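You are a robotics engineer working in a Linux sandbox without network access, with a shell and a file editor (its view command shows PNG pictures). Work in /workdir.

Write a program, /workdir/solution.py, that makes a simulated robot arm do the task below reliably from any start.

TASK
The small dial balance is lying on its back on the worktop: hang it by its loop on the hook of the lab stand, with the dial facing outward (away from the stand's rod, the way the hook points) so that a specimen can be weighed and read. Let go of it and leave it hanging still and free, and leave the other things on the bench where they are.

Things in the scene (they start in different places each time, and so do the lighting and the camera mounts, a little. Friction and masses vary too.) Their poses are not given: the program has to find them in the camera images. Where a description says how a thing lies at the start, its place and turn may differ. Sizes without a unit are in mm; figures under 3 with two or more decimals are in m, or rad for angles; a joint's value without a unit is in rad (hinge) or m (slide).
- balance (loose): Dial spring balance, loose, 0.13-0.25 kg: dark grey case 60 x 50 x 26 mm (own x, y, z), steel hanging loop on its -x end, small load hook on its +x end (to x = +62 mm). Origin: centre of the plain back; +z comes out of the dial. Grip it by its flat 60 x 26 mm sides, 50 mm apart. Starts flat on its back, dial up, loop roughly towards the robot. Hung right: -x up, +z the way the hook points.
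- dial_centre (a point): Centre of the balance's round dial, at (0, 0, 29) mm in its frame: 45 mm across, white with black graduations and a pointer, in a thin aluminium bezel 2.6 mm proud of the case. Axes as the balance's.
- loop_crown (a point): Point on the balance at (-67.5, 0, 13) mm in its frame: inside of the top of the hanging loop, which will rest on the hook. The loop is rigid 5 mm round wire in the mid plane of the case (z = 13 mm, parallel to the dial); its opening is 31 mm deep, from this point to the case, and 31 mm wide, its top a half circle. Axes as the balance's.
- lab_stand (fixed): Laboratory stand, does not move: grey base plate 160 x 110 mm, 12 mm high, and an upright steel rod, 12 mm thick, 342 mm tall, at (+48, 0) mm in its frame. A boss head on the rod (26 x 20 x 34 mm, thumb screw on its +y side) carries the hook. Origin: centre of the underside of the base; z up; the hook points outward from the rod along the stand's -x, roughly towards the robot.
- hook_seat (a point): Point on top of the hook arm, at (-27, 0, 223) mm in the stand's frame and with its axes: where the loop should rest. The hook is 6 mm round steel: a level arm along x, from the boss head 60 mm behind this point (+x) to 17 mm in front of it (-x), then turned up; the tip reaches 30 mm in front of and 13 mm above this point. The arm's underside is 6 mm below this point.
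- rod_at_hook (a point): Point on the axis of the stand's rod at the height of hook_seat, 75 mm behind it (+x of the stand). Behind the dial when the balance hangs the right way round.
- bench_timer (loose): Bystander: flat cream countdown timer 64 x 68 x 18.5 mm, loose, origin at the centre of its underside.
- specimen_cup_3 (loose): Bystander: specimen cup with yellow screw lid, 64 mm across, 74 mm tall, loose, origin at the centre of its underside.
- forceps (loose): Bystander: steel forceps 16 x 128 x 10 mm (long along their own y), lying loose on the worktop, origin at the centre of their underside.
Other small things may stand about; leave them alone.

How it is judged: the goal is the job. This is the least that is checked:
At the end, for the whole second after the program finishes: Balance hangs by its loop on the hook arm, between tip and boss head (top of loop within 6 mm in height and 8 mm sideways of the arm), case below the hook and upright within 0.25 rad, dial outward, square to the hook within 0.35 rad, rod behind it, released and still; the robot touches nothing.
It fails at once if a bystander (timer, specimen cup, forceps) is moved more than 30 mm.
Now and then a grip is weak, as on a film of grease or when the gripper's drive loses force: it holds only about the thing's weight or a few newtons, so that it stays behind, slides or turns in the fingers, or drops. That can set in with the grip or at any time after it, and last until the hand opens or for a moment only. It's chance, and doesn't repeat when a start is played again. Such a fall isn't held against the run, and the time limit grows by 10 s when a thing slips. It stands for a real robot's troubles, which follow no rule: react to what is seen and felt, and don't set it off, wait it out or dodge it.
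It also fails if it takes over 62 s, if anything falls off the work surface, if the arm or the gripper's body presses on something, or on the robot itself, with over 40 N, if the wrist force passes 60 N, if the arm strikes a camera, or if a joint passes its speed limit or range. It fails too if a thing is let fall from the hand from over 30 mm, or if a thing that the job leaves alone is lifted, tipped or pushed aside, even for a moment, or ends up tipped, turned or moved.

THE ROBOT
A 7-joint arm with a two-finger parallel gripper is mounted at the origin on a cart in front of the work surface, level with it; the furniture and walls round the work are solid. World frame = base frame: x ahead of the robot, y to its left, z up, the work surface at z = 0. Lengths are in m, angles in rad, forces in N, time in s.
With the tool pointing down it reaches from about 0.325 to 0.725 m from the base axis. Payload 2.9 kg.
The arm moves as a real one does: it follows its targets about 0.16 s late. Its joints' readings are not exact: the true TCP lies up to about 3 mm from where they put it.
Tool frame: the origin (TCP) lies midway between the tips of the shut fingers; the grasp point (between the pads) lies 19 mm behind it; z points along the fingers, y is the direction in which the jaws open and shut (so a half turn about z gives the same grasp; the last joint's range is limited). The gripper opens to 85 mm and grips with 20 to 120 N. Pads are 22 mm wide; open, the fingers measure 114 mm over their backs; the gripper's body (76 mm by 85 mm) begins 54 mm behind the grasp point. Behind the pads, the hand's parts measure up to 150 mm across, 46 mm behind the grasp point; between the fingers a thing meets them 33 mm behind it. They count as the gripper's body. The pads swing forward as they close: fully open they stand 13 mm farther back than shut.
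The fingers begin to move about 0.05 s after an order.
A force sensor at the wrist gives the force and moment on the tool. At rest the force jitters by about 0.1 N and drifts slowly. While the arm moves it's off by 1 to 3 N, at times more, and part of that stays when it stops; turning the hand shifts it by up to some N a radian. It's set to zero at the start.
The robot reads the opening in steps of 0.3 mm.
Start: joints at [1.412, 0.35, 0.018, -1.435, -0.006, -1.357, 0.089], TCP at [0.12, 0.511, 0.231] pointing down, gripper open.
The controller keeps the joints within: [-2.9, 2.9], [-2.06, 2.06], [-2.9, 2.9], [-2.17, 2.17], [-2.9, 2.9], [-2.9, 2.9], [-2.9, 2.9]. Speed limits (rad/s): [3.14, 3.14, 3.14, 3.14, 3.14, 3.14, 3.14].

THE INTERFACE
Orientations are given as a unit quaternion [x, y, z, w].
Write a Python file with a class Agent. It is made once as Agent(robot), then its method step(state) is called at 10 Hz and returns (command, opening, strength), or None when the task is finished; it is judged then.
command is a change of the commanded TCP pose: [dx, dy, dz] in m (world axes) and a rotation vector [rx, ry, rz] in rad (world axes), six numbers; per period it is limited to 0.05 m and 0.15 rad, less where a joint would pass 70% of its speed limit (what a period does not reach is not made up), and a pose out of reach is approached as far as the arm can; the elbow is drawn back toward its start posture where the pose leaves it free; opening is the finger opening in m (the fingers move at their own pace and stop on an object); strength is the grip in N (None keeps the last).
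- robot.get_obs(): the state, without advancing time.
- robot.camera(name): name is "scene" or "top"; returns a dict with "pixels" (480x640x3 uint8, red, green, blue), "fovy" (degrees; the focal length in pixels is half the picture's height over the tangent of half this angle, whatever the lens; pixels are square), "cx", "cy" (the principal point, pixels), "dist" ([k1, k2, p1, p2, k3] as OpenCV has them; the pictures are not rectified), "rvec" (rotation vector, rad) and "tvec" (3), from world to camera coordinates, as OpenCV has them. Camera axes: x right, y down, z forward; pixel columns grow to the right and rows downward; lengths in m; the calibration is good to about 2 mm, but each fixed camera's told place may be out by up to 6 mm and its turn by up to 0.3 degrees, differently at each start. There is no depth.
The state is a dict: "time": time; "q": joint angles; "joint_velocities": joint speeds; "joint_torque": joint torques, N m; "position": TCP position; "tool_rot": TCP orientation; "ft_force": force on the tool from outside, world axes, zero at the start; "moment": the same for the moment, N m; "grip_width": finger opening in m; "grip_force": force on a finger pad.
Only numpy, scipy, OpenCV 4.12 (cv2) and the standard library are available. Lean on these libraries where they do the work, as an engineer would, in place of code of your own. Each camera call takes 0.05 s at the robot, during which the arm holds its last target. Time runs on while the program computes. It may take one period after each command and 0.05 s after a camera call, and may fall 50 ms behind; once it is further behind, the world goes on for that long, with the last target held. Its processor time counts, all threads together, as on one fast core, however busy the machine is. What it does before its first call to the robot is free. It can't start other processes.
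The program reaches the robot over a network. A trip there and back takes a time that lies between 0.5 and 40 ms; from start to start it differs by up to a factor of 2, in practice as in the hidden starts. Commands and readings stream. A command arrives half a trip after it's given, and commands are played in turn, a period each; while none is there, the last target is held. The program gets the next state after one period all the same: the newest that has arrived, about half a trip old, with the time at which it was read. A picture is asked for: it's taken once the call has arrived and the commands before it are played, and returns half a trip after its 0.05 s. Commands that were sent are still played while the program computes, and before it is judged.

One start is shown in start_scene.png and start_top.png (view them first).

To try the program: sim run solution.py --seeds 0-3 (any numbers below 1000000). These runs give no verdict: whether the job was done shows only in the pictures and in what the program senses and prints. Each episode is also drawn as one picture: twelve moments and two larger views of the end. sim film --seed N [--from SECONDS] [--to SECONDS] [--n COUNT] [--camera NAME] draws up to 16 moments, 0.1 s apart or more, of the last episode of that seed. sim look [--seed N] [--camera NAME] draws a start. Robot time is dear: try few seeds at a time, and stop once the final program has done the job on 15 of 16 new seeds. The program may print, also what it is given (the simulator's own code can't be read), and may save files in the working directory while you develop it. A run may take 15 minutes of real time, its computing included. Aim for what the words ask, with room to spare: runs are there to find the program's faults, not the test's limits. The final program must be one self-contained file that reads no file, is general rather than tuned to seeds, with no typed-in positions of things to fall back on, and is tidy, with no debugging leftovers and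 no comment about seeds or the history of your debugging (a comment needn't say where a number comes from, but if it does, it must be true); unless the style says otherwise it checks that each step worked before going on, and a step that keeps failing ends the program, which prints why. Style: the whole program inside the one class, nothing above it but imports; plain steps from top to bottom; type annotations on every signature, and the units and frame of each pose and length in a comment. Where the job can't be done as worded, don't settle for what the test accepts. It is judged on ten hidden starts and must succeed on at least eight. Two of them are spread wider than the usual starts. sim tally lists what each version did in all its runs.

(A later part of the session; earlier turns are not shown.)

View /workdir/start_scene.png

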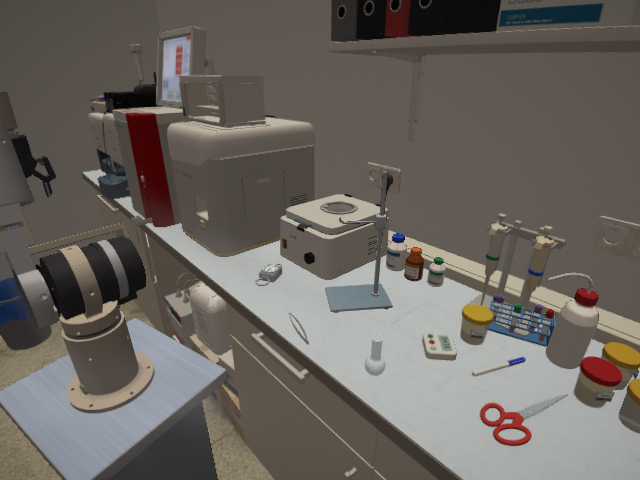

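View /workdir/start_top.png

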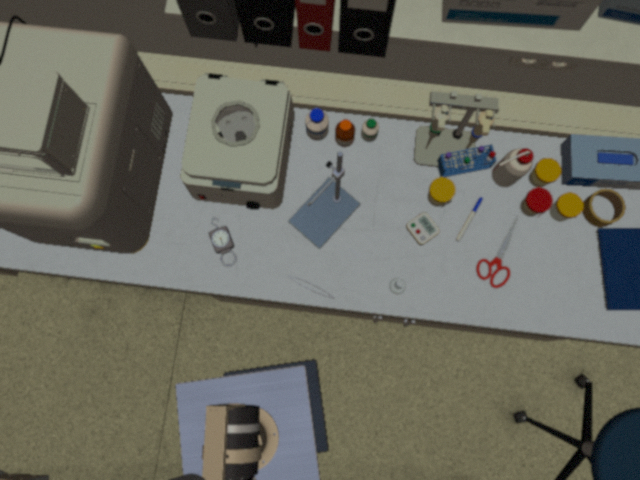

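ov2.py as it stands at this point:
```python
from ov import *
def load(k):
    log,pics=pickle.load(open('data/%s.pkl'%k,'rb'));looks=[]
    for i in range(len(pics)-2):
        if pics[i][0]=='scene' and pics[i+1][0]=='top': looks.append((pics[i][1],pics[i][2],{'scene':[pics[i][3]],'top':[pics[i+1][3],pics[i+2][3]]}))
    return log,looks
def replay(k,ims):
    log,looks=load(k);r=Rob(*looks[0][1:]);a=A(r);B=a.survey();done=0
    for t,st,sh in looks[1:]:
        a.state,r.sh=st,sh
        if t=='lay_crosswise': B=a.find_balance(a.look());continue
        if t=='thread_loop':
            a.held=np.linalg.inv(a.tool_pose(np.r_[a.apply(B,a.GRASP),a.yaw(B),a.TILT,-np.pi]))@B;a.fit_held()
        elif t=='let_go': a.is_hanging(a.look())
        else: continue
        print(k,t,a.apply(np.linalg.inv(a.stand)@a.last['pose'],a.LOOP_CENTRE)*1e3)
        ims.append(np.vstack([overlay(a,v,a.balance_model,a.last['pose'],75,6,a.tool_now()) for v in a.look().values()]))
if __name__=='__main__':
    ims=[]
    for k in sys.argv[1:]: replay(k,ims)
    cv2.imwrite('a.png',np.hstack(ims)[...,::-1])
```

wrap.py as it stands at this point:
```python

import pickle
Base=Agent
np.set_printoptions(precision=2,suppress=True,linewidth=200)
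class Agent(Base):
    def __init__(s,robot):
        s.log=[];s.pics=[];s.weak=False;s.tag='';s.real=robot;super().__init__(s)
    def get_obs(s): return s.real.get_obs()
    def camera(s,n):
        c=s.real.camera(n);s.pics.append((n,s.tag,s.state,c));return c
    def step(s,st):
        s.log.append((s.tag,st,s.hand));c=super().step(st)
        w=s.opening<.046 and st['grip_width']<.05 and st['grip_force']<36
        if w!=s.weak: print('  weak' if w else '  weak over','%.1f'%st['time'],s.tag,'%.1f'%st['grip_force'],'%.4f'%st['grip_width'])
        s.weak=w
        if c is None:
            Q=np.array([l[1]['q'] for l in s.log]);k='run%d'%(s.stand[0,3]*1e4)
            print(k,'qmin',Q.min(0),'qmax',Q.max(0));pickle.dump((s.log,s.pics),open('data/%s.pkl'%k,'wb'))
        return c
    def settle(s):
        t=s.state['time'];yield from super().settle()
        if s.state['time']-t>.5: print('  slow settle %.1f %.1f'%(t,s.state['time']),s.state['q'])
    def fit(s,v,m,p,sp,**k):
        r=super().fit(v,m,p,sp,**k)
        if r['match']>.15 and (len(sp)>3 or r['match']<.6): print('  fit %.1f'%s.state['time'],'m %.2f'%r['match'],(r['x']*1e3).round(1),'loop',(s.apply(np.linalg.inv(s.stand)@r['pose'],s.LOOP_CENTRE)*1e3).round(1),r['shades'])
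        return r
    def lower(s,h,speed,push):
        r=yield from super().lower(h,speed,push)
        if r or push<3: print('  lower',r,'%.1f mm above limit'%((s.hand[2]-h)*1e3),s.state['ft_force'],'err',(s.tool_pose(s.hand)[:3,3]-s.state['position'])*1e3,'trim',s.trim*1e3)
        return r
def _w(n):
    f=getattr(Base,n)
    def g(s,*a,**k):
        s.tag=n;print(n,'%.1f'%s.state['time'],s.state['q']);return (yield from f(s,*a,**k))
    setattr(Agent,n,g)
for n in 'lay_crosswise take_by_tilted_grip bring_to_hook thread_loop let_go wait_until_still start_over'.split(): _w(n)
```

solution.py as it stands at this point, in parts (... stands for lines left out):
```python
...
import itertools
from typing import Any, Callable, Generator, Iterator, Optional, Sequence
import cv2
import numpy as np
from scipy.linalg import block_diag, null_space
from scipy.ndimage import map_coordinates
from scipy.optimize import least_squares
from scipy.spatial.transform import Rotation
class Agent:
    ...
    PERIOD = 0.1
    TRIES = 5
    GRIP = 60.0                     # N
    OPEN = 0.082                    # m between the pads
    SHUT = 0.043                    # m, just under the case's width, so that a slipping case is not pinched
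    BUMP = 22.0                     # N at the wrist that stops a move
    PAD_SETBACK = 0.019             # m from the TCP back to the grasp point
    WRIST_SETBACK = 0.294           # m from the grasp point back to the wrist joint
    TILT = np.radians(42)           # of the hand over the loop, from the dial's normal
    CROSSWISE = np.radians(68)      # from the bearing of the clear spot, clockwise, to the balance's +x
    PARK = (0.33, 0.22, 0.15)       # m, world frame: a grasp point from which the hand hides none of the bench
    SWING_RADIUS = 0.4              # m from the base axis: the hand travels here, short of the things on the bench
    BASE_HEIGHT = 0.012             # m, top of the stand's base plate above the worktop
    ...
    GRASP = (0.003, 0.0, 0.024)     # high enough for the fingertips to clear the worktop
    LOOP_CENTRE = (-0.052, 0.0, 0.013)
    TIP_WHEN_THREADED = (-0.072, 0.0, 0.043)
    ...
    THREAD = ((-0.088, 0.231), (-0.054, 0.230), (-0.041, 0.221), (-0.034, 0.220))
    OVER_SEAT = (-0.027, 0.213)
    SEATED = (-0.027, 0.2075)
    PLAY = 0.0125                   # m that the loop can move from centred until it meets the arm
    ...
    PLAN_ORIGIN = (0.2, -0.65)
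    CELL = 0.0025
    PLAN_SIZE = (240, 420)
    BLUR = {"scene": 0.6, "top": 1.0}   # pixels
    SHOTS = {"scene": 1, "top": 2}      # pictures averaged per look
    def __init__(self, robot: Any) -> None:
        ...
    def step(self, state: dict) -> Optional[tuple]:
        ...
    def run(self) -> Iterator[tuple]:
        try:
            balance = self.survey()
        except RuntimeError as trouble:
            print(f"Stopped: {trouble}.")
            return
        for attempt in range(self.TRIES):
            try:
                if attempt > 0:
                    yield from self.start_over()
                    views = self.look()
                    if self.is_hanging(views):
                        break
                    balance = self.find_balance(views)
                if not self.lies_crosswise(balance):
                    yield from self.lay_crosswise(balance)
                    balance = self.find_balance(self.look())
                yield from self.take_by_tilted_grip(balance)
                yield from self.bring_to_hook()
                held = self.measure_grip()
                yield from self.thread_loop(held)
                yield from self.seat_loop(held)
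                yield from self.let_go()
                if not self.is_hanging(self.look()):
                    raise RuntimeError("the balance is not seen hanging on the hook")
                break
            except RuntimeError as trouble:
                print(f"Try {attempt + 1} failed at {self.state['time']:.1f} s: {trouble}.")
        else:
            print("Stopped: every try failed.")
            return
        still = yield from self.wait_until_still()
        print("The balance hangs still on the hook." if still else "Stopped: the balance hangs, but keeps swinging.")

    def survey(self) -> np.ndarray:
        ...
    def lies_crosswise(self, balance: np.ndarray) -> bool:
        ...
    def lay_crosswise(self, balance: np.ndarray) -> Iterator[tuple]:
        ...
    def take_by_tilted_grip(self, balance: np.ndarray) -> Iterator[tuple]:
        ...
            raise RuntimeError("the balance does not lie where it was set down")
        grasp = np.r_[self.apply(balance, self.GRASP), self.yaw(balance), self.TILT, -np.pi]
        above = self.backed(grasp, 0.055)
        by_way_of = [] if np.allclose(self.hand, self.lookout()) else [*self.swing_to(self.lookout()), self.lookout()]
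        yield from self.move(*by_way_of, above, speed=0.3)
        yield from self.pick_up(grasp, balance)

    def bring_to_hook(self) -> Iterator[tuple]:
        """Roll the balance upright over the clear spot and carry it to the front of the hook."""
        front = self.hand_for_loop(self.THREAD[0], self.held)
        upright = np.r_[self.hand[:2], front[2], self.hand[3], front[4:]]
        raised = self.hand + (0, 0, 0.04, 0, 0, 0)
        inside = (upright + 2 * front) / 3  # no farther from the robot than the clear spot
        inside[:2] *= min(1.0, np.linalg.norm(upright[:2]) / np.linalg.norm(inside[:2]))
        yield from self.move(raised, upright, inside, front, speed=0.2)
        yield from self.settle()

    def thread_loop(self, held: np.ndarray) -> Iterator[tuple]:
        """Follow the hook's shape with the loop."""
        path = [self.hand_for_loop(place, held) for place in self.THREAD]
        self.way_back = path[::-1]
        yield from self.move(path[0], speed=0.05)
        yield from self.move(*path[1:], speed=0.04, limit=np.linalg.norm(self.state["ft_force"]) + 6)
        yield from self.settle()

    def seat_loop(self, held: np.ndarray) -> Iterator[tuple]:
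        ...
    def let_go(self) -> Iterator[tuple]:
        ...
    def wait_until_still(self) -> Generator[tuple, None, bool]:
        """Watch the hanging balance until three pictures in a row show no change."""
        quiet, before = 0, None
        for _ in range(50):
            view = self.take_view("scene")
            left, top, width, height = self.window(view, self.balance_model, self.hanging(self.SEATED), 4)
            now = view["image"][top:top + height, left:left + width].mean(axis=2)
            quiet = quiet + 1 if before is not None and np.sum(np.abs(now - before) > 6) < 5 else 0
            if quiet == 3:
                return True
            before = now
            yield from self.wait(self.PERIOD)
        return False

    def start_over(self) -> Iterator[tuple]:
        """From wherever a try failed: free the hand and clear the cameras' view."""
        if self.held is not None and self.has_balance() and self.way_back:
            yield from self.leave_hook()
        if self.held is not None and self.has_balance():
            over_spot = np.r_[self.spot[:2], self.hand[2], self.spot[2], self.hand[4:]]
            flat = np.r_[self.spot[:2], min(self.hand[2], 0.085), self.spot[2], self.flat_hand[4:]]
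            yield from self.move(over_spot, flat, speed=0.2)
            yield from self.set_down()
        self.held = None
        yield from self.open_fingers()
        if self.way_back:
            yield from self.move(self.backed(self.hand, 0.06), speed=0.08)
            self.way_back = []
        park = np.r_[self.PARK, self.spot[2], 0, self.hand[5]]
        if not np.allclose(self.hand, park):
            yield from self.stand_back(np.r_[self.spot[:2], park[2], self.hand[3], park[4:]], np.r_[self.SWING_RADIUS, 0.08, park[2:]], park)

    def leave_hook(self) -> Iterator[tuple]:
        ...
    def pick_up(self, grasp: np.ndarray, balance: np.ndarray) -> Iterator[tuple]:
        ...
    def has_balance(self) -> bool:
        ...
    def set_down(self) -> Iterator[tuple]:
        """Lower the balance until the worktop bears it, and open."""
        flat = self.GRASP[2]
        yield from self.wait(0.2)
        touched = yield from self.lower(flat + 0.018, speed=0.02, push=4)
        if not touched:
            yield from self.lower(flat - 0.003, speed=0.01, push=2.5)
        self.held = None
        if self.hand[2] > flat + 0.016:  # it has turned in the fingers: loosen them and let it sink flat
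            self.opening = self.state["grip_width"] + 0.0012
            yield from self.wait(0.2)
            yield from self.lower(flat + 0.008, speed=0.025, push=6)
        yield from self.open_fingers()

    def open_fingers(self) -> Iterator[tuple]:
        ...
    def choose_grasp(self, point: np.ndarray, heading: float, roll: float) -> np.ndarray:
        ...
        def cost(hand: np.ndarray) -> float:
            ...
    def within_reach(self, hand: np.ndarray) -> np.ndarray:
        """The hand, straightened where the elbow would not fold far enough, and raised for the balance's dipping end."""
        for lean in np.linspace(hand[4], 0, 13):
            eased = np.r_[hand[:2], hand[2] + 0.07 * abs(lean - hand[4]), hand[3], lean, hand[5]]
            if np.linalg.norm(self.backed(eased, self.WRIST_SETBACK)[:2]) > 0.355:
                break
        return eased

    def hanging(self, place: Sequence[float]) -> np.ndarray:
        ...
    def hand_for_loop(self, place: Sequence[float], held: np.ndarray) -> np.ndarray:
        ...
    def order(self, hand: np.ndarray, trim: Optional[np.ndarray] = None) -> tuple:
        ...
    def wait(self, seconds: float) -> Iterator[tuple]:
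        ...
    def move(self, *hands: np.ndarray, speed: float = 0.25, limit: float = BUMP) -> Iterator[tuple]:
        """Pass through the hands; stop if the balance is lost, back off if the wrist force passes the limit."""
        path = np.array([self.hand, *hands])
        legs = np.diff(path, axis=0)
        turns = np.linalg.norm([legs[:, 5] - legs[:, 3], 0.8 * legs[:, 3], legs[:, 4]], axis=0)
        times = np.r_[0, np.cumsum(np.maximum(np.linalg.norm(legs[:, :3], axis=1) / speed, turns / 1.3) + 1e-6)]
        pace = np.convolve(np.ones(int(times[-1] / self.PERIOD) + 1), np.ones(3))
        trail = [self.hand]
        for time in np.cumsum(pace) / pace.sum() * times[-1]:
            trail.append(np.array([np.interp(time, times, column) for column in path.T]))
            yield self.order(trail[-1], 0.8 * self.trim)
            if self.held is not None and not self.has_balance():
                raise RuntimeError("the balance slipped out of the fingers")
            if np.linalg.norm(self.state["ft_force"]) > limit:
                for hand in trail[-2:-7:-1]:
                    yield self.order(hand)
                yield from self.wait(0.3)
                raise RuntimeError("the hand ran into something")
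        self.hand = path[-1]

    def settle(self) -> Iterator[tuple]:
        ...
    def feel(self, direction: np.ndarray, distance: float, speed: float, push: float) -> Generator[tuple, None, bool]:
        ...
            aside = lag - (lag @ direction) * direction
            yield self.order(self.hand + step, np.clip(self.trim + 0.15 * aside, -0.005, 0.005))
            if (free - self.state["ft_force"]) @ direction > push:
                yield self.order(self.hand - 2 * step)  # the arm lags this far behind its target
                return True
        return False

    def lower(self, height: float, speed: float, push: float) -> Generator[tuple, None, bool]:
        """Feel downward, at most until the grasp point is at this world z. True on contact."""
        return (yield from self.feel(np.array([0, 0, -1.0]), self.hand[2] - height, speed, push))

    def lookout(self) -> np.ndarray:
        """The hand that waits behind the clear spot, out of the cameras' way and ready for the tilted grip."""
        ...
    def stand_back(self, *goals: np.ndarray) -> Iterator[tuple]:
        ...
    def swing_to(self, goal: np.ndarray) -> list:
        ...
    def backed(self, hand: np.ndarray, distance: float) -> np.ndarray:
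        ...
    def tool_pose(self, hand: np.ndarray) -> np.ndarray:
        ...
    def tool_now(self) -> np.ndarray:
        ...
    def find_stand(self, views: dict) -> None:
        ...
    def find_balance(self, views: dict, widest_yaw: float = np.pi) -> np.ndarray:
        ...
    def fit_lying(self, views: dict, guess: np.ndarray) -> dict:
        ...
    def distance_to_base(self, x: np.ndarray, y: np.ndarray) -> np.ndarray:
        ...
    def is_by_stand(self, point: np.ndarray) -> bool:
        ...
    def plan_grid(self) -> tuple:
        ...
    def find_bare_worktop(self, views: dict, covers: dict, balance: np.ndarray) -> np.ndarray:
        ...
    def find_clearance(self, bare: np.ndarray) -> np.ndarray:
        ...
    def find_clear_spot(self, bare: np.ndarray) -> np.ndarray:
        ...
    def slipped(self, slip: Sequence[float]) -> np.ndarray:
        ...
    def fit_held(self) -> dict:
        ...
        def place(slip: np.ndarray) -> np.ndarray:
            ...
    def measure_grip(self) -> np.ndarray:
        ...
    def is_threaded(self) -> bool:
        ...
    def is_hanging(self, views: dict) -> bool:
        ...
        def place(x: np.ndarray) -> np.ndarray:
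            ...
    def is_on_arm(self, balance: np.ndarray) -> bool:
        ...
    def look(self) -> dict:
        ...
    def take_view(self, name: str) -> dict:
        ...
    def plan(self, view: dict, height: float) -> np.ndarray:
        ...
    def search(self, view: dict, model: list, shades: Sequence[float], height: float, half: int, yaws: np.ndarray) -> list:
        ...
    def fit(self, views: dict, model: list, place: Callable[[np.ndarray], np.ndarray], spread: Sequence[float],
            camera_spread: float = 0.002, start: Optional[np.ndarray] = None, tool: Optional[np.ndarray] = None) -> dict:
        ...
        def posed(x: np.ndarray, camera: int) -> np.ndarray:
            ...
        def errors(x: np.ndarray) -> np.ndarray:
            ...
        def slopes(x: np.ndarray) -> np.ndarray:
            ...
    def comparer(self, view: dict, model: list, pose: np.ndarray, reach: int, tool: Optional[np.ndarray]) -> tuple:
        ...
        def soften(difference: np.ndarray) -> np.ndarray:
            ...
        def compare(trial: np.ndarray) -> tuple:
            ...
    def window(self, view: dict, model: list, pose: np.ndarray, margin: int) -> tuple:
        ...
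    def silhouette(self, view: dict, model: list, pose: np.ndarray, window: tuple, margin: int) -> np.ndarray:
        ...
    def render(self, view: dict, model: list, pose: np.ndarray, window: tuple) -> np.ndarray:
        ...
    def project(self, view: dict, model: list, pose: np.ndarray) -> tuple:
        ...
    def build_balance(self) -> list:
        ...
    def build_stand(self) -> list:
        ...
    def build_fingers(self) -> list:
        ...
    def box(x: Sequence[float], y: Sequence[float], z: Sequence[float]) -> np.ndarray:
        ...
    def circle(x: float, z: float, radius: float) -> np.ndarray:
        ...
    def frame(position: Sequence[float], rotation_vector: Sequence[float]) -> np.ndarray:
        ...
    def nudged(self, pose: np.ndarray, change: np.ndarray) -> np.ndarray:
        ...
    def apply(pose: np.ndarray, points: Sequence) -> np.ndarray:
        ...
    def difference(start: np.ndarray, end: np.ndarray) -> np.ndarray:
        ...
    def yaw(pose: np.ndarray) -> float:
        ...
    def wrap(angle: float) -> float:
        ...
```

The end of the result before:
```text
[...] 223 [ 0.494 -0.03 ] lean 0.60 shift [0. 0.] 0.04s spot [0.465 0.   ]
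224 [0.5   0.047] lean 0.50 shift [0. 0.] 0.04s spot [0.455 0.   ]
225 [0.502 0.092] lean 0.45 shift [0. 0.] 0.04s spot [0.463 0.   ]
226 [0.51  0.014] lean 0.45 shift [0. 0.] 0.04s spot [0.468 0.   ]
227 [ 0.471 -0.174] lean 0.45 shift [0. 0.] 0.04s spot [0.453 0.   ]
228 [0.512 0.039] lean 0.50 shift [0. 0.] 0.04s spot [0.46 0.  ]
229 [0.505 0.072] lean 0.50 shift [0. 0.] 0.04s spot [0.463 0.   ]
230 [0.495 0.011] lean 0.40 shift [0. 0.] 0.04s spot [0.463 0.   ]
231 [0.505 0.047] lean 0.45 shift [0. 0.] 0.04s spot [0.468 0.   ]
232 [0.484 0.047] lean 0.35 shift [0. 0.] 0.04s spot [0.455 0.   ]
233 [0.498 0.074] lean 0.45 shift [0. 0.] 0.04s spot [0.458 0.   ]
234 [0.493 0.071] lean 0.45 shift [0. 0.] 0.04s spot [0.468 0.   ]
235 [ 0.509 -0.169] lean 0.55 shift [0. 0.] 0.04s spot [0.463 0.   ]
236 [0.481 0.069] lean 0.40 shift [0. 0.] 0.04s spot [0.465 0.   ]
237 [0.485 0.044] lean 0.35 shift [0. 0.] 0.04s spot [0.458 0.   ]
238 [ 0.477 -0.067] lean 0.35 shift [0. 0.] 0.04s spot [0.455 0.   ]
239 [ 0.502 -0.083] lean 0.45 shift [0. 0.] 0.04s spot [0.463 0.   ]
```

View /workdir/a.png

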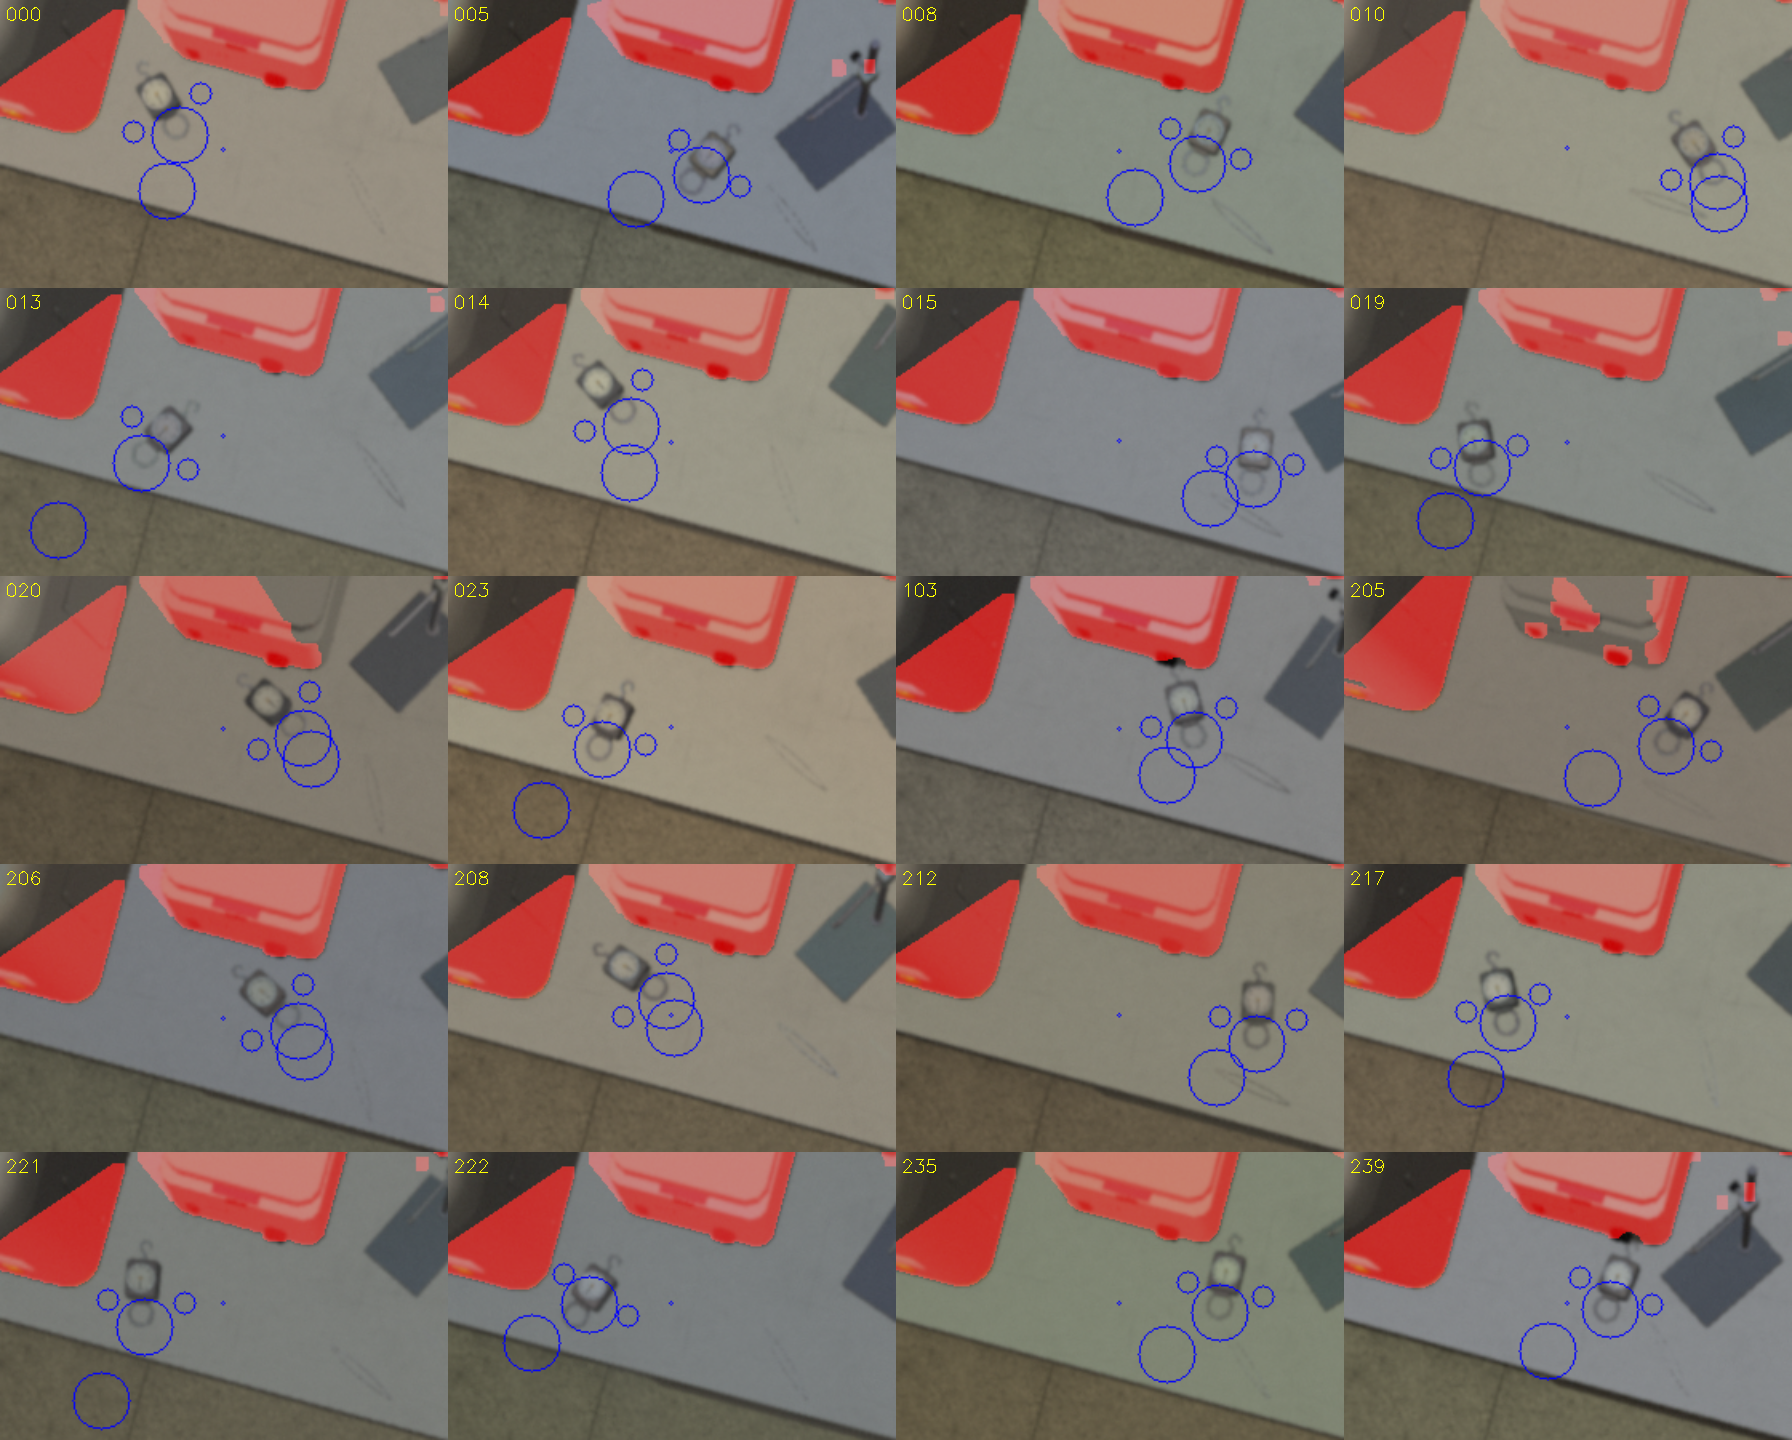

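```bash
cd /workdir; python3 - <<'E'
s=open('wrap.py').read()
s=s.replace("if r['match']>.15 and (len(sp)>3 or r['match']<.6):","if r['match']>.15 and len(sp)>3:")
s=s.replace("    def lower(","""    def feel(s,d,*a,**k):
        p=s.tool_pose(s.hand)[:3,3];r=yield from super().feel(d,*a,**k)
        if d[2]==0: print('  side',r,'offset %.1f'%((s.state['position']-p)@d*1e3-12.5),s.state['ft_force'])
        return r
    def lower(""").replace("thread_loop let_go","thread_loop seat_loop let_go")
open('wrap.py','w').write(s)
E
cat > go.sh <<'E'
cat solution.py wrap.py $EXTRA > d.py; for s in "$@"; do sim run d.py --seeds $s > r$s.txt; grep -v '^1 run\|printed:\|^    [a-z_]* [0-9.]* \[\|drawn' r$s.txt; done
E
bash go.sh 222 221 14 10
```

```text
seed 222: ran (45.47 s, 4.92 s of it while the program computed)
  peaks (forces smoothed over 0.04 s; joint_speed as a share of its limit): {'wrist_N': 19.44, 'joint_speed': 0.76}
      lower True 2.0 mm above limit [-6.12  0.47 17.08] err [ 0.1   0.02 -0.76] trim [-0.47  0.73  0.  ]
    Try 1 failed at 18.7 s: the grip gave way.
      slow settle 31.0 32.4 [ 0.07  0.23 -0.56 -2.16  0.26  0.05 -0.09]
      fit 32.4 m 0.60 [ -2.9   1.1   3.8 -87.4] loop [-88.5   0.5 231.5] [0.96 0.61 0.95 0.71 0.75]
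      side True offset 1.7 [-0.95 -2.49 -1.96]
      lower True 6.1 mm above limit [ 1.1  -0.44  1.29] err [-0.63  0.54  1.18] trim [ 1.62 -2.36  0.33]
      fit 42.7 m 0.63 [ -0.4   1.   -0.5  77.1  22.2 -55.1] loop [-26.5  -1.  207.9] [0.89 0.48 0.88 0.7  0.85]
    The balance hangs still on the hook.
    run5233 qmin [-0.25  0.11 -1.28 -2.16 -0.97 -1.36 -1.77] qmax [ 1.41  0.8   0.13 -1.43  0.47  0.08  1.75]
seed 221: ran (35.54 s, 3.64 s of it while the program computed)
  peaks (forces smoothed over 0.04 s; joint_speed as a share of its limit): {'wrist_N': 18.74, 'joint_speed': 0.63}
      lower True 3.0 mm above limit [-5.33  3.8  10.71] err [ 0.03  0.15 -0.49] trim [-0.43  0.74  0.  ]
      slow settle 23.4 24.4 [ 0.62  0.56 -0.97 -2.09 -0.02  0.02  0.64]
      fit 24.4 m 0.71 [ -5.3   2.5   3.1 -58.6] loop [-89.4   1.2 235.1] [ 0.84  0.59  0.78  0.81 -0.49]
      side True offset -2.3 [-1.6  -3.31 -2.14]
      lower True 10.5 mm above limit [-0.26  0.54 -0.01] err [-0.35 -0.25 -0.2 ] trim [-0.5  -1.35  0.04]
      fit 33.1 m 0.65 [ -3.8   1.    2.2  59.8  28.9 -28. ] loop [-29.2  -1.  211.3] [0.94 0.52 0.81 0.99 0.91]
    The balance hangs still on the hook.
    run5650 qmin [ 0.33  0.11 -1.2  -2.16 -0.9  -1.36 -0.97] qmax [ 1.41  0.99  0.02 -1.43  0.42  0.03  1.76]
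seed 14: ran (42.56 s, 3.47 s of it while the program computed)
  peaks (forces smoothed over 0.04 s; joint_speed as a share of its limit): {'wrist_N': 18.07, 'joint_speed': 0.67}
      slow settle 4.4 5.0 [ 0.13  0.41 -0.08 -1.93  0.9  -0.5  -1.41]
      lower True 6.0 mm above limit [-1.66  0.03  6.04] err [-0.24 -0.1   0.93] trim [ 3.41 -1.82  0.  ]
      slow settle 24.2 25.6 [ 0.29  0.39 -0.7  -2.06  0.19  0.03  0.15]
      fit 25.6 m 0.56 [  8.8  -1.8   8.5 -16. ] loop [-96.1   4.4 222.4] [0.88 0.71 0.9  0.52 0.42]
      side True offset -2.6 [-1.61 -1.99 -1.9 ]
      lower True 8.1 mm above limit [-0.95  1.04  1.73] err [-0.23  0.39 -0.17] trim [ 0.46 -1.04  0.09]
      fit 35.1 m 0.63 [ -0.3   2.2   0.4  92.6  32.  -71.1] loop [-27.4  -2.2 207.8] [0.92 0.53 0.85 0.86 0.87]
    The balance hangs still on the hook.
    run5745 qmin [-0.01  0.11 -1.27 -2.16 -0.9  -1.36 -1.59] qmax [ 1.41  1.18  0.05 -1.43  1.01  0.03  1.61]
seed 10: ran (37.86 s, 3.56 s of it while the program computed)
  peaks (forces smoothed over 0.04 s; joint_speed as a share of its limit): {'wrist_N': 11.98, 'joint_speed': 0.73}
      weak 7.1 lay_crosswise 29.7 0.0493
      lower True 8.0 mm above limit [-0.61 -0.33  3.12] err [-0.32  3.76  5.54] trim [0.86 5.   0.  ]
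      weak over 11.9 lay_crosswise 30.3 0.0493
      slow settle 17.0 18.0 [ 0.87  0.58 -0.35 -2.1  -0.82 -0.76 -0.83]
      fit 25.2 m 0.69 [ -0.3  -2.3   4.7 -43.7] loop [-91.3   0.9 228.4] [0.85 0.69 0.83 0.97 1.01]
      slow settle 27.7 28.3 [ 0.37  0.76 -0.89 -1.85 -0.04 -0.09  0.84]
      side True offset 0.9 [-2.5  -1.79 -0.91]
      lower True 8.9 mm above limit [-0.77  0.16  0.43] err [-0.89 -0.33  1.42] trim [0.05 1.97 0.18]
      fit 35.6 m 0.68 [-0.3 -0.1  2.7 53.3 33.9 -1.8] loop [-29.7   0.1 207.8] [0.89 0.57 1.   1.   0.79]
    The balance hangs still on the hook.
    run5644 qmin [-0.68  0.11 -1.2  -2.15 -0.9  -1.36 -1.98] qmax [ 1.41  1.22  0.05 -1.43  1.   -0.08  1.56]
```

```bash
cd /workdir; cat > tr.py <<'E'
from ov2 import *
for k in sys.argv[1:]:
    log,pics=pickle.load(open('data/%s.pkl'%k,'rb'));a=Agent(Rob(log[0][1],None))
    C=np.array([a.tool_pose(h)[:3,3] for _,_,h in log]);P=np.array([s['position'] for _,s,_ in log])
    out=[]
    for i in range(4,len(log)):
        seg=np.vstack([np.linspace(C[j],C[j+1],8) for j in range(i-4,i)]);d=P[i]-seg;d=d[np.argmin(np.linalg.norm(d,axis=1))]
        if np.linalg.norm(d)>.008: out.append('%s %.1f %s v%.1f'%(log[i][0][:5],log[i][1]['time'],(d*1e3).round(),np.abs(log[i][1]['joint_velocities']).max()))
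    print(k,*out[::2],sep=' | ')
    w=[p for p in pics if p[1]=='wait_until_still'];c=w[0][3];r=Rob(log[0][1],{'scene':[pics[0][3]],'top':[pics[1][3]]});a=Agent(r);a.find_stand(a.look())
    l,t,W,H=a.window(a.take_view('scene'),a.balance_model,a.hanging(a.SEATED),4);I=[p[3]['pixels'][t:t+H,l:l+W].mean(2) for p in w]
    print('   change',[int((np.abs(x-y)>6).sum()) for x,y in zip(I,I[1:])],np.diff([p[2]['time'] for p in w])[:3])
E
python3 tr.py run5233 run5650 run5745 run5644 run5167 run5733 run5264
```

```text
run5233 | lay_c 4.4 [3. 3. 8.] v0.9 | take_ 23.3 [ 1. -9.  0.] v1.4 | bring 30.4 [-0.  0. -8.] v2.0 | bring 30.7 [11.  0. -8.] v1.0 | bring 30.9 [  8.   2. -11.] v1.4 | bring 31.1 [ 6.  1. -9.] v0.7 | bring 31.3 [ 3. 23. -6.] v0.1 | bring 31.5 [ 3. 28. -5.] v0.0 | bring 31.7 [ 5. 28. -5.] v0.5 | bring 31.9 [ 4. 11. -0.] v0.4 | bring 32.1 [ 4. 10. -1.] v0.4
   change [14, 6, 7, 1, 4, 1] [0.542 0.167 0.175]
run5650 | lay_c 4.1 [ 8. -1.  4.] v0.7 | bring 22.9 [ 9. -0. -1.] v1.0
   change [10, 4, 3, 1] [0.508 0.167 0.175]
run5745 | lay_c 3.8 [10.  4.  4.] v0.9 | lay_c 6.4 [-2. -9.  1.] v0.0 | lay_c 6.6 [-2. -8.  1.] v0.0 | lay_c 6.8 [-2. -8. -0.] v0.1 | lay_c 7.2 [-9.  3. -0.] v0.1 | lay_c 9.4 [-5.  4. -4.] v1.1 | lay_c 9.6 [-6.  5. -5.] v0.9 | bring 23.5 [-4.  1. -7.] v2.1 | bring 23.8 [10.  2. -8.] v1.0 | bring 24.0 [ 8.  4. -9.] v1.2 | bring 24.2 [ 4.  3. -9.] v1.0 | bring 24.4 [ 2.  6. -7.] v0.2 | bring 24.6 [-3. 21. -5.] v0.0 | bring 24.8 [-2. 22. -4.] v0.0 | bring 25.0 [ 3. 20. -2.] v0.5
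   change [11, 7, 5, 26, 1, 1, 8, 5, 8, 14, 3, 35, 24, 5, 4, 2, 5, 2, 1, 26, 0, 5, 6, 6, 18, 5, 6, 14, 13, 2, 2, 2] [0.542 0.175 0.175]
run5644 | lay_c 4.3 [7. 0. 5.] v0.9 | lay_c 4.5 [3. 7. 6.] v1.3 | lay_c 9.1 [-5. -1. -9.] v1.6 | lay_c 9.3 [-2. -5. -8.] v1.3 | lay_c 9.5 [ -7.  -7. -12.] v1.3 | lay_c 9.7 [ -5.  -1. -11.] v1.3 | lay_c 9.9 [ -3.  -1. -11.] v1.0 | lay_c 10.1 [-3. -1. -9.] v0.4 | take_ 17.3 [ 0. -8. -4.] v0.1 | take_ 17.5 [-0. -8. -5.] v0.0 | take_ 17.7 [-0. -8. -5.] v0.2
   change [2, 2, 0] [0.483 0.175 0.175]
run5167 | lay_c 4.2 [6. 5. 4.] v1.0 | bring 22.5 [-3. -1. -9.] v2.2 | bring 22.7 [  1.   3. -10.] v2.1 | bring 22.9 [ 0. 11. -7.] v0.9 | bring 23.1 [-0. 37. -7.] v0.2 | bring 23.3 [-1. 42. -8.] v0.0 | bring 23.5 [-0. 43. -8.] v0.5 | bring 23.7 [-1. 31. -8.] v0.2 | bring 23.9 [-0. 31. -8.] v0.6 | bring 24.1 [-1. 17. -6.] v0.2 | bring 24.3 [ 0. 16. -6.] v0.4
   change [1, 0, 0] [0.533 0.175 0.183]
run5733 | lay_c 3.1 [6. 5. 2.] v0.6 | lay_c 3.9 [ 8. 10.  6.] v1.5 | lay_c 4.5 [-3. -7.  2.] v0.4 | lay_c 4.8 [-10.   7.   3.] v0.1 | lay_c 5.0 [-9.  7.  2.] v0.1 | lay_c 9.0 [-7.  4. -3.] v1.9 | lay_c 9.2 [-8.  5. -3.] v1.5 | lay_c 9.4 [-7.  5. -3.] v1.3 | lay_c 9.6 [-6.  6. -3.] v1.1 | lay_c 10.0 [-6.  6. -5.] v1.2 | lay_c 10.2 [-5.  6. -6.] v1.2 | lay_c 10.4 [-6.  7. -6.] v0.9
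   change [3, 4, 1] [0.475 0.175 0.175]
run5264 | lay_c 4.0 [7. 1. 4.] v0.9 | lay_c 4.2 [9. 3. 2.] v1.3 | lay_c 5.0 [-1. 11.  4.] v0.0 | lay_c 5.2 [-1. 12.  3.] v0.2 | lay_c 9.2 [-3. -1. -8.] v1.6 | lay_c 9.4 [-3. -1. -8.] v1.5 | bring 23.4 [-1.  1. -9.] v2.0 | bring 23.6 [ -1.  -1. -10.] v2.2 | bring 23.8 [ 3.  1. -9.] v1.5 | bring 24.0 [  9.  -0. -12.] v1.1 | bring 24.2 [  8.   2. -13.] v1.4 | bring 24.4 [  4.   2. -13.] v1.2 | bring 24.6 [  4.   5. -10.] v0.3 | bring 24.8 [ 2. 21. -8.] v0.0 | bring 25.0 [ 3. 20. -7.] v0.0 | bring 25.2 [ 5. 18. -5.] v0.5
   change [57, 52, 26, 5, 16, 13, 1, 6, 6, 4, 0, 3] [0.492 0.175 0.175]
```

```bash
cd /workdir; cat > sw.py <<'E'
from ov2 import *
for k in sys.argv[1:]:
    log,pics=pickle.load(open('data/%s.pkl'%k,'rb'))
    w=[p for p in pics if p[1]=='wait_until_still'];r=Rob(log[0][1],{'scene':[pics[0][3]],'top':[pics[1][3]]});a=Agent(r);a.find_stand(a.look())
    l,t,W,H=a.window(a.take_view('scene'),a.balance_model[:1],a.hanging(a.SEATED),4);I=[cv2.GaussianBlur(p[3]['pixels'][t:t+H,l:l+W].mean(2),(0,0),.8) for p in w]
    M=np.mean(I,0);E=cv2.GaussianBlur(pics[0][3]['pixels'][t:t+H,l:l+W].mean(2),(0,0),.8);gy,gx=np.gradient(M-E);G=np.c_[gx.ravel(),gy.ravel()]
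    print(k,'mm',np.array([np.linalg.lstsq(G,(i-M).ravel(),rcond=None)[0] for i in I]).T.round(3)*2.3)
    print([(round(s['time'],1),s['ft_force'].round(1).tolist(),round(s['grip_width']*1e3,1)) for t,s,h in log if t=='let_go'][:7])
E
python3 sw.py run5745 run5264 run5233
```

```text
run5745 mm [[ 0.044  0.014 -0.021 -0.021  0.034  0.039  0.041  0.016  0.007 -0.062 -0.081 -0.076  0.     0.021  0.002  0.002 -0.011 -0.016 -0.014 -0.007  0.044  0.041  0.034  0.021  0.002 -0.03  -0.085 -0.016
   0.018  0.021  0.014  0.011  0.009]
 [ 0.034  0.025  0.021  0.021 -0.041 -0.044 -0.044 -0.028 -0.009 -0.023 -0.007 -0.    -0.074 -0.     0.009  0.023  0.025  0.018  0.023  0.025 -0.039 -0.044 -0.014  0.007  0.007  0.041  0.025  0.048
   0.023 -0.005  0.002 -0.005  0.   ]]
[(33.1, [0.1, -0.1, 0.9], 49.9), (33.2, [0.1, 0.1, 0.3], 50.8), (33.3, [-0.0, 0.2, -0.3], 52.0), (33.4, [-0.2, 0.2, -0.3], 52.9), (33.5, [-0.1, 0.2, -0.4], 53.8), (33.6, [-0.3, 0.1, -0.3], 56.4), (33.7, [-0.1, 0.0, -0.2], 70.4)]
run5264 mm [[ 0.021  0.007 -0.005  0.005 -0.002 -0.021  0.005  0.002 -0.009  0.    -0.002 -0.002  0.007]
 [ 0.055  0.009  0.007 -0.007 -0.014 -0.007 -0.011 -0.011  0.    -0.011 -0.002 -0.002 -0.007]]
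[(31.5, [0.4, -0.5, 0.0], 49.9), (31.6, [-0.1, -0.0, -0.1], 50.8), (31.7, [0.1, -0.3, 0.1], 52.0), (31.8, [-0.1, -0.0, -0.2], 52.9), (31.9, [-0.0, -0.2, 0.0], 53.8), (32.0, [0.0, -0.2, 0.1], 56.4), (32.1, [0.2, -0.3, 0.1], 70.4)]
run5233 mm [[ 0.051  0.014 -0.016  0.002  0.002 -0.025 -0.028]
 [ 0.076  0.03  -0.002 -0.011 -0.018 -0.041 -0.034]]
[(40.7, [0.2, -0.1, 0.8], 49.9), (40.8, [0.2, 0.0, 1.0], 50.8), (40.9, [0.5, 0.1, 0.3], 52.0), (41.0, [0.6, -0.1, 0.4], 52.9), (41.1, [0.4, 0.3, 0.2], 54.1), (41.2, [0.4, 0.3, 0.4], 57.6), (41.3, [0.3, 0.1, 0.2], 71.6)]
```

```bash
cd /workdir; python3 - <<'E'
s=open('solution.py').read()
def rep(a,b):
    global s
    assert s.count(a)==1,a
    s=s.replace(a,b)
def between(a,b,new):
    global s
    i=s.index(a);j=s.index(b,i);s=s[:i]+new+s[j:]
between("        pace = np.convolve","            yield self.order(trail[-1]",'''        steps = np.convolve(np.ones(int(times[-1] / self.PERIOD) + 1), np.ones(3))  # eased at both ends
        schedule = np.r_[0, np.cumsum(steps)] / steps.sum() * times[-1]
        trail, progress, pace = [self.hand], 0.0, 1.0
        while progress < len(steps):
            # Slow down as a joint nears the speed at which the controller would cut the commands short.
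            pace = (pace + np.clip((2.0 - np.abs(self.state["joint_velocities"]).max()) / 0.6, 0.25, 1)) / 2
            progress += pace
            time = np.interp(progress, np.arange(len(schedule)), schedule)
            trail.append(np.array([np.interp(time, times, column) for column in path.T]))
''')
between("        inside = (upright","        yield from self.settle()",'''        # It stays crosswise and no farther out than the clear spot until it is near the hook.
        inside = np.r_[(upright[:3] + 2 * front[:3]) / 3, min(upright[3], front[3]), front[4:]]
        inside[:2] *= min(1.0, np.linalg.norm(upright[:2]) / np.linalg.norm(inside[:2]))
        yield from self.move(raised, upright, inside, (inside + front) / 2, front, speed=0.17)
''')
rep("(inside + front) / 2, front","front")
rep("[:2]) > 0.355:","[:2]) > 0.37:")
rep("        flat = self.GRASP[2]\n        yield from self.wait(0.2)","        flat = self.GRASP[2]\n        yield from self.settle()")
between("        quiet, before = 0, None","    def start_over",'''        quiet, before = 0, None
        give_up = self.state["time"] + 8
        while quiet < 4 and self.state["time"] < give_up:
            view = self.take_view("scene")
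            left, top, width, height = self.window(view, self.balance_model, self.hanging(self.SEATED), 4)
            now = cv2.GaussianBlur(view["image"][top:top + height, left:left + width].mean(axis=2), (0, 0), 1.0)
            quiet = quiet + 1 if before is not None and np.sum(np.abs(now - before) > 4) < 6 else 0
            before = now
            yield from self.wait(self.PERIOD)
        return quiet == 4

''')
rep("until three pictures in a row","until four pictures in a row")
open('solution.py','w').write(s)
E
python3 - <<'E'
from ov2 import *
for k in 'run5745 run5264 run5233'.split():
    log,pics=pickle.load(open('data/%s.pkl'%k,'rb'))
    w=[p for p in pics if p[1]=='wait_until_still'];r=Rob(log[0][1],{'scene':[pics[0][3]],'top':[pics[1][3]]});a=Agent(r);a.find_stand(a.look())
    l,t,W,H=a.window(a.take_view('scene'),a.balance_model,a.hanging(a.SEATED),4);I=[cv2.GaussianBlur(p[3]['pixels'][t:t+H,l:l+W].mean(2),(0,0),1.) for p in w]
    print([int((np.abs(x-y)>4).sum()) for x,y in zip(I,I[1:])], 'shift .2px:',int((np.abs(.2*(I[0]-np.roll(I[0],1,1)))[:,1:]>4).sum()))
E
cat > inj.py <<'E'
class Agent(Agent):
    PLAN={5167:('bring_to_hook',.8,.4,.0501),5504:('bring_to_hook',3.6,.2,.0503),5138:('lay_crosswise',8.3,.6,.056),5264:('thread_loop',1.7,1.5,.0503)}
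    t0=None;done=False
    def step(s,st):
        c=super().step(st);p=s.PLAN.get(int(s.stand[0,3]*1e4)) or min(s.PLAN.items(),key=lambda kv:abs(kv[0]-s.stand[0,3]*1e4))[1]
        if c is not None and s.tag==p[0] and not s.done:
            if s.t0 is None: s.t0=st['time']
            if st['time']-s.t0>p[1]+p[2]: s.done=True
            elif st['time']-s.t0>p[1]: print('  inject',st['time'],st['grip_width'],round(st['grip_force'],1));return c[0],p[3],c[2]
        return c
E
EXTRA=inj.py bash go.sh 219 220 239 212
```

```text
[6, 9, 0, 19, 0, 0, 11, 5, 6, 5, 0, 37, 28, 0, 0, 5, 0, 0, 0, 19, 0, 6, 1, 0, 8, 11, 13, 5, 2, 0, 0, 0] shift .2px: 30
[40, 35, 10, 1, 2, 10, 0, 7, 7, 5, 0, 5] shift .2px: 112
[16, 4, 0, 0, 2, 0] shift .2px: 65
seed 219: ran (39.32 s, 3.48 s of it while the program computed)
  peaks (forces smoothed over 0.04 s; joint_speed as a share of its limit): {'wrist_N': 15.43, 'joint_speed': 0.67}
      lower True 3.0 mm above limit [-5.64  2.76 15.19] err [ 0.    0.07 -0.75] trim [-0.42  0.77  0.  ]
      inject 19.7083 0.048708 62.0
      weak 19.8 bring_to_hook 16.5 0.0499
      inject 19.8083 0.049896 16.5
      weak over 19.9 bring_to_hook 9.5 0.0502
      inject 19.9083 0.050193 9.5
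      inject 20.0083 0.050193 9.5
      inject 20.1083 0.050193 9.5
      weak 20.6 bring_to_hook 32.2 0.0493
      weak over 21.5 bring_to_hook 68.3 0.0484
      slow settle 23.6 25.0 [ 0.84  0.39 -1.13 -2.17  0.85 -0.03 -0.39]
      fit 25.0 m 0.63 [  9.1  -0.8   6.1 -82.3] loop [-90.8   2.1 219.8] [0.89 0.77 0.81 0.71 1.65]
      side True offset 1.4 [-1.1  -4.96 -3.91]
      lower True 2.9 mm above limit [-0.65  0.86  0.21] err [-0.27  0.28  0.59] trim [ 0.23 -1.55  0.11]
      fit 36.5 m 0.58 [  2.4   0.2  -0.2  46.2  -8.5 -25.3] loop [-26.8  -0.2 205.1] [1.   0.67 1.   0.99 0.94]
    The balance hangs still on the hook.
    run5167 qmin [ 0.35  0.11 -1.25 -2.17 -0.93 -1.36 -0.93] qmax [ 1.41  0.76  0.02 -1.43  0.86  0.02  1.84]
seed 220: stopped at 62.00 s: out of time (62.0 s, 6.87 s of it while the program computed)
  peaks (forces smoothed over 0.04 s; joint_speed as a share of its limit): {'wrist_N': 13.42, 'joint_speed': 0.76}
      slow settle 4.6 5.2 [-0.01  0.38 -0.08 -1.99  0.99 -0.49 -1.54]
      slow settle 9.9 10.9 [ 1.15  1.09 -1.05 -1.85  0.47 -0.63  1.23]
      lower True 5.0 mm above limit [-2.66  0.25  8.18] err [-0.1   0.13  0.36] trim [0.17 1.8  0.  ]
      inject 24.3667 0.048708 64.3
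      weak 24.5 bring_to_hook 10.2 0.0499
      inject 24.4667 0.049896 10.2
      weak over 24.6 bring_to_hook 0.0 0.0502
      weak 24.7 bring_to_hook 0.0 0.0478
    Try 1 failed at 24.8 s: the balance slipped out of the fingers.
      weak over 24.8 start_over 0.0 0.0431
      slow settle 30.7 31.7 [ 0.23  0.62 -0.47 -1.79 -0.26 -0.67  1.43]
      lower True 3.0 mm above limit [-3.27  5.53 12.4 ] err [-0.06  0.11  0.76] trim [ 1.5  -3.43  0.  ]
    Try 2 failed at 42.0 s: the balance does not lie where it was set down.
      slow settle 50.2 51.2 [ 0.71  0.53 -0.46 -1.95 -0.25 -0.68  1.62]
      lower True 3.0 mm above limit [-0.82 -1.37  9.25] err [-0.08  0.07  0.81] trim [ 1.32 -2.44  0.  ]
seed 239: ran (46.78 s, 4.69 s of it while the program computed)
  peaks (forces smoothed over 0.04 s; joint_speed as a share of its limit): {'wrist_N': 23.14, 'joint_speed': 0.58}
      inject 8.3917 0.048708 61.5
      inject 8.4917 0.050193 12.1
    Try 1 failed at 8.6 s: the balance slipped out of the fingers.
      lower True 2.0 mm above limit [-0.99 -0.2   7.76] err [-0.    0.1  -0.44] trim [-0.41  0.74  0.  ]
      slow settle 31.4 32.8 [ 1.07  0.75 -1.22 -2.17  0.11 -0.13  0.91]
      fit 32.8 m 0.66 [ -1.    5.4  -1.9 -27.3] loop [-84.4  -6.5 231.3] [0.78 0.54 1.   0.6  0.47]
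      side True offset 1.0 [-1.86 -2.38 -0.36]
      lower True 4.1 mm above limit [0.04 0.04 1.92] err [-0.26  0.37 -0.22] trim [ 0.17  1.17 -0.01]
      fit 44.2 m 0.66 [  0.9   0.7   1.5  58.7  26.9 -55.4] loop [-28.5  -0.7 206.6] [0.83 0.44 0.85 1.05 0.89]
    The balance hangs still on the hook.
    run5138 qmin [ 0.33  0.11 -1.23 -2.17 -0.93 -1.36 -0.94] qmax [ 1.41  0.87  0.02 -1.43  0.37 -0.04  1.85]
seed 212: ran (47.35 s, 12.97 s of it while the program computed)
  peaks (forces smoothed over 0.04 s; joint_speed as a share of its limit): {'wrist_N': 12.53, 'joint_speed': 0.68}
      slow settle 4.9 5.5 [-0.38  0.38 -0.14 -1.99  0.81 -0.4  -1.16]
      lower True 5.0 mm above limit [-2.97  1.25  7.69] err [-0.11  0.21 -0.24] trim [-0.1   0.47  0.  ]
      fit 25.4 m 0.62 [ -0.8  -2.8   3.3 -85.9] loop [-88.6  -0.6 228.7] [0.8  0.64 0.83 0.11 0.43]
      inject 27.2083 0.048708 64.1
      weak 27.3 thread_loop 7.8 0.0499
      inject 27.3083 0.049896 7.8
      weak over 27.4 thread_loop 0.0 0.0502
      inject 27.4083 0.050193 0.0
      inject 27.5083 0.050193 0.0
      inject 27.6083 0.050193 0.0
      inject 27.7083 0.050193 0.0
      inject 27.8083 0.050193 0.0
      inject 27.9083 0.050193 0.0
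      inject 28.0083 0.050193 0.0
      inject 28.1083 0.050193 0.0
      inject 28.2083 0.050193 0.0
      weak 28.4 seat_loop 0.0 0.0478
      side False offset 7.7 [ 0.12 -0.28 -0.12]
    Try 1 failed at 31.5 s: the balance slipped out of the fingers.
      weak over 31.5 start_over 0.0 0.0431
    Try 2 failed at 35.4 s: the balance is not seen lying on its back.
    Try 3 failed at 35.4 s: the balance is not seen lying on its back.
    Try 4 failed at 35.4 s: the balance is not seen lying on its back.
    Try 5 failed at 35.4 s: the balance is not seen lying on its back.
    Stopped: every try failed.
    run5264 qmin [-0.52  0.11 -1.18 -2.16 -0.91 -1.36 -1.36] qmax [ 1.41  1.08  0.02 -1.43  0.96  0.09  1.75]
```

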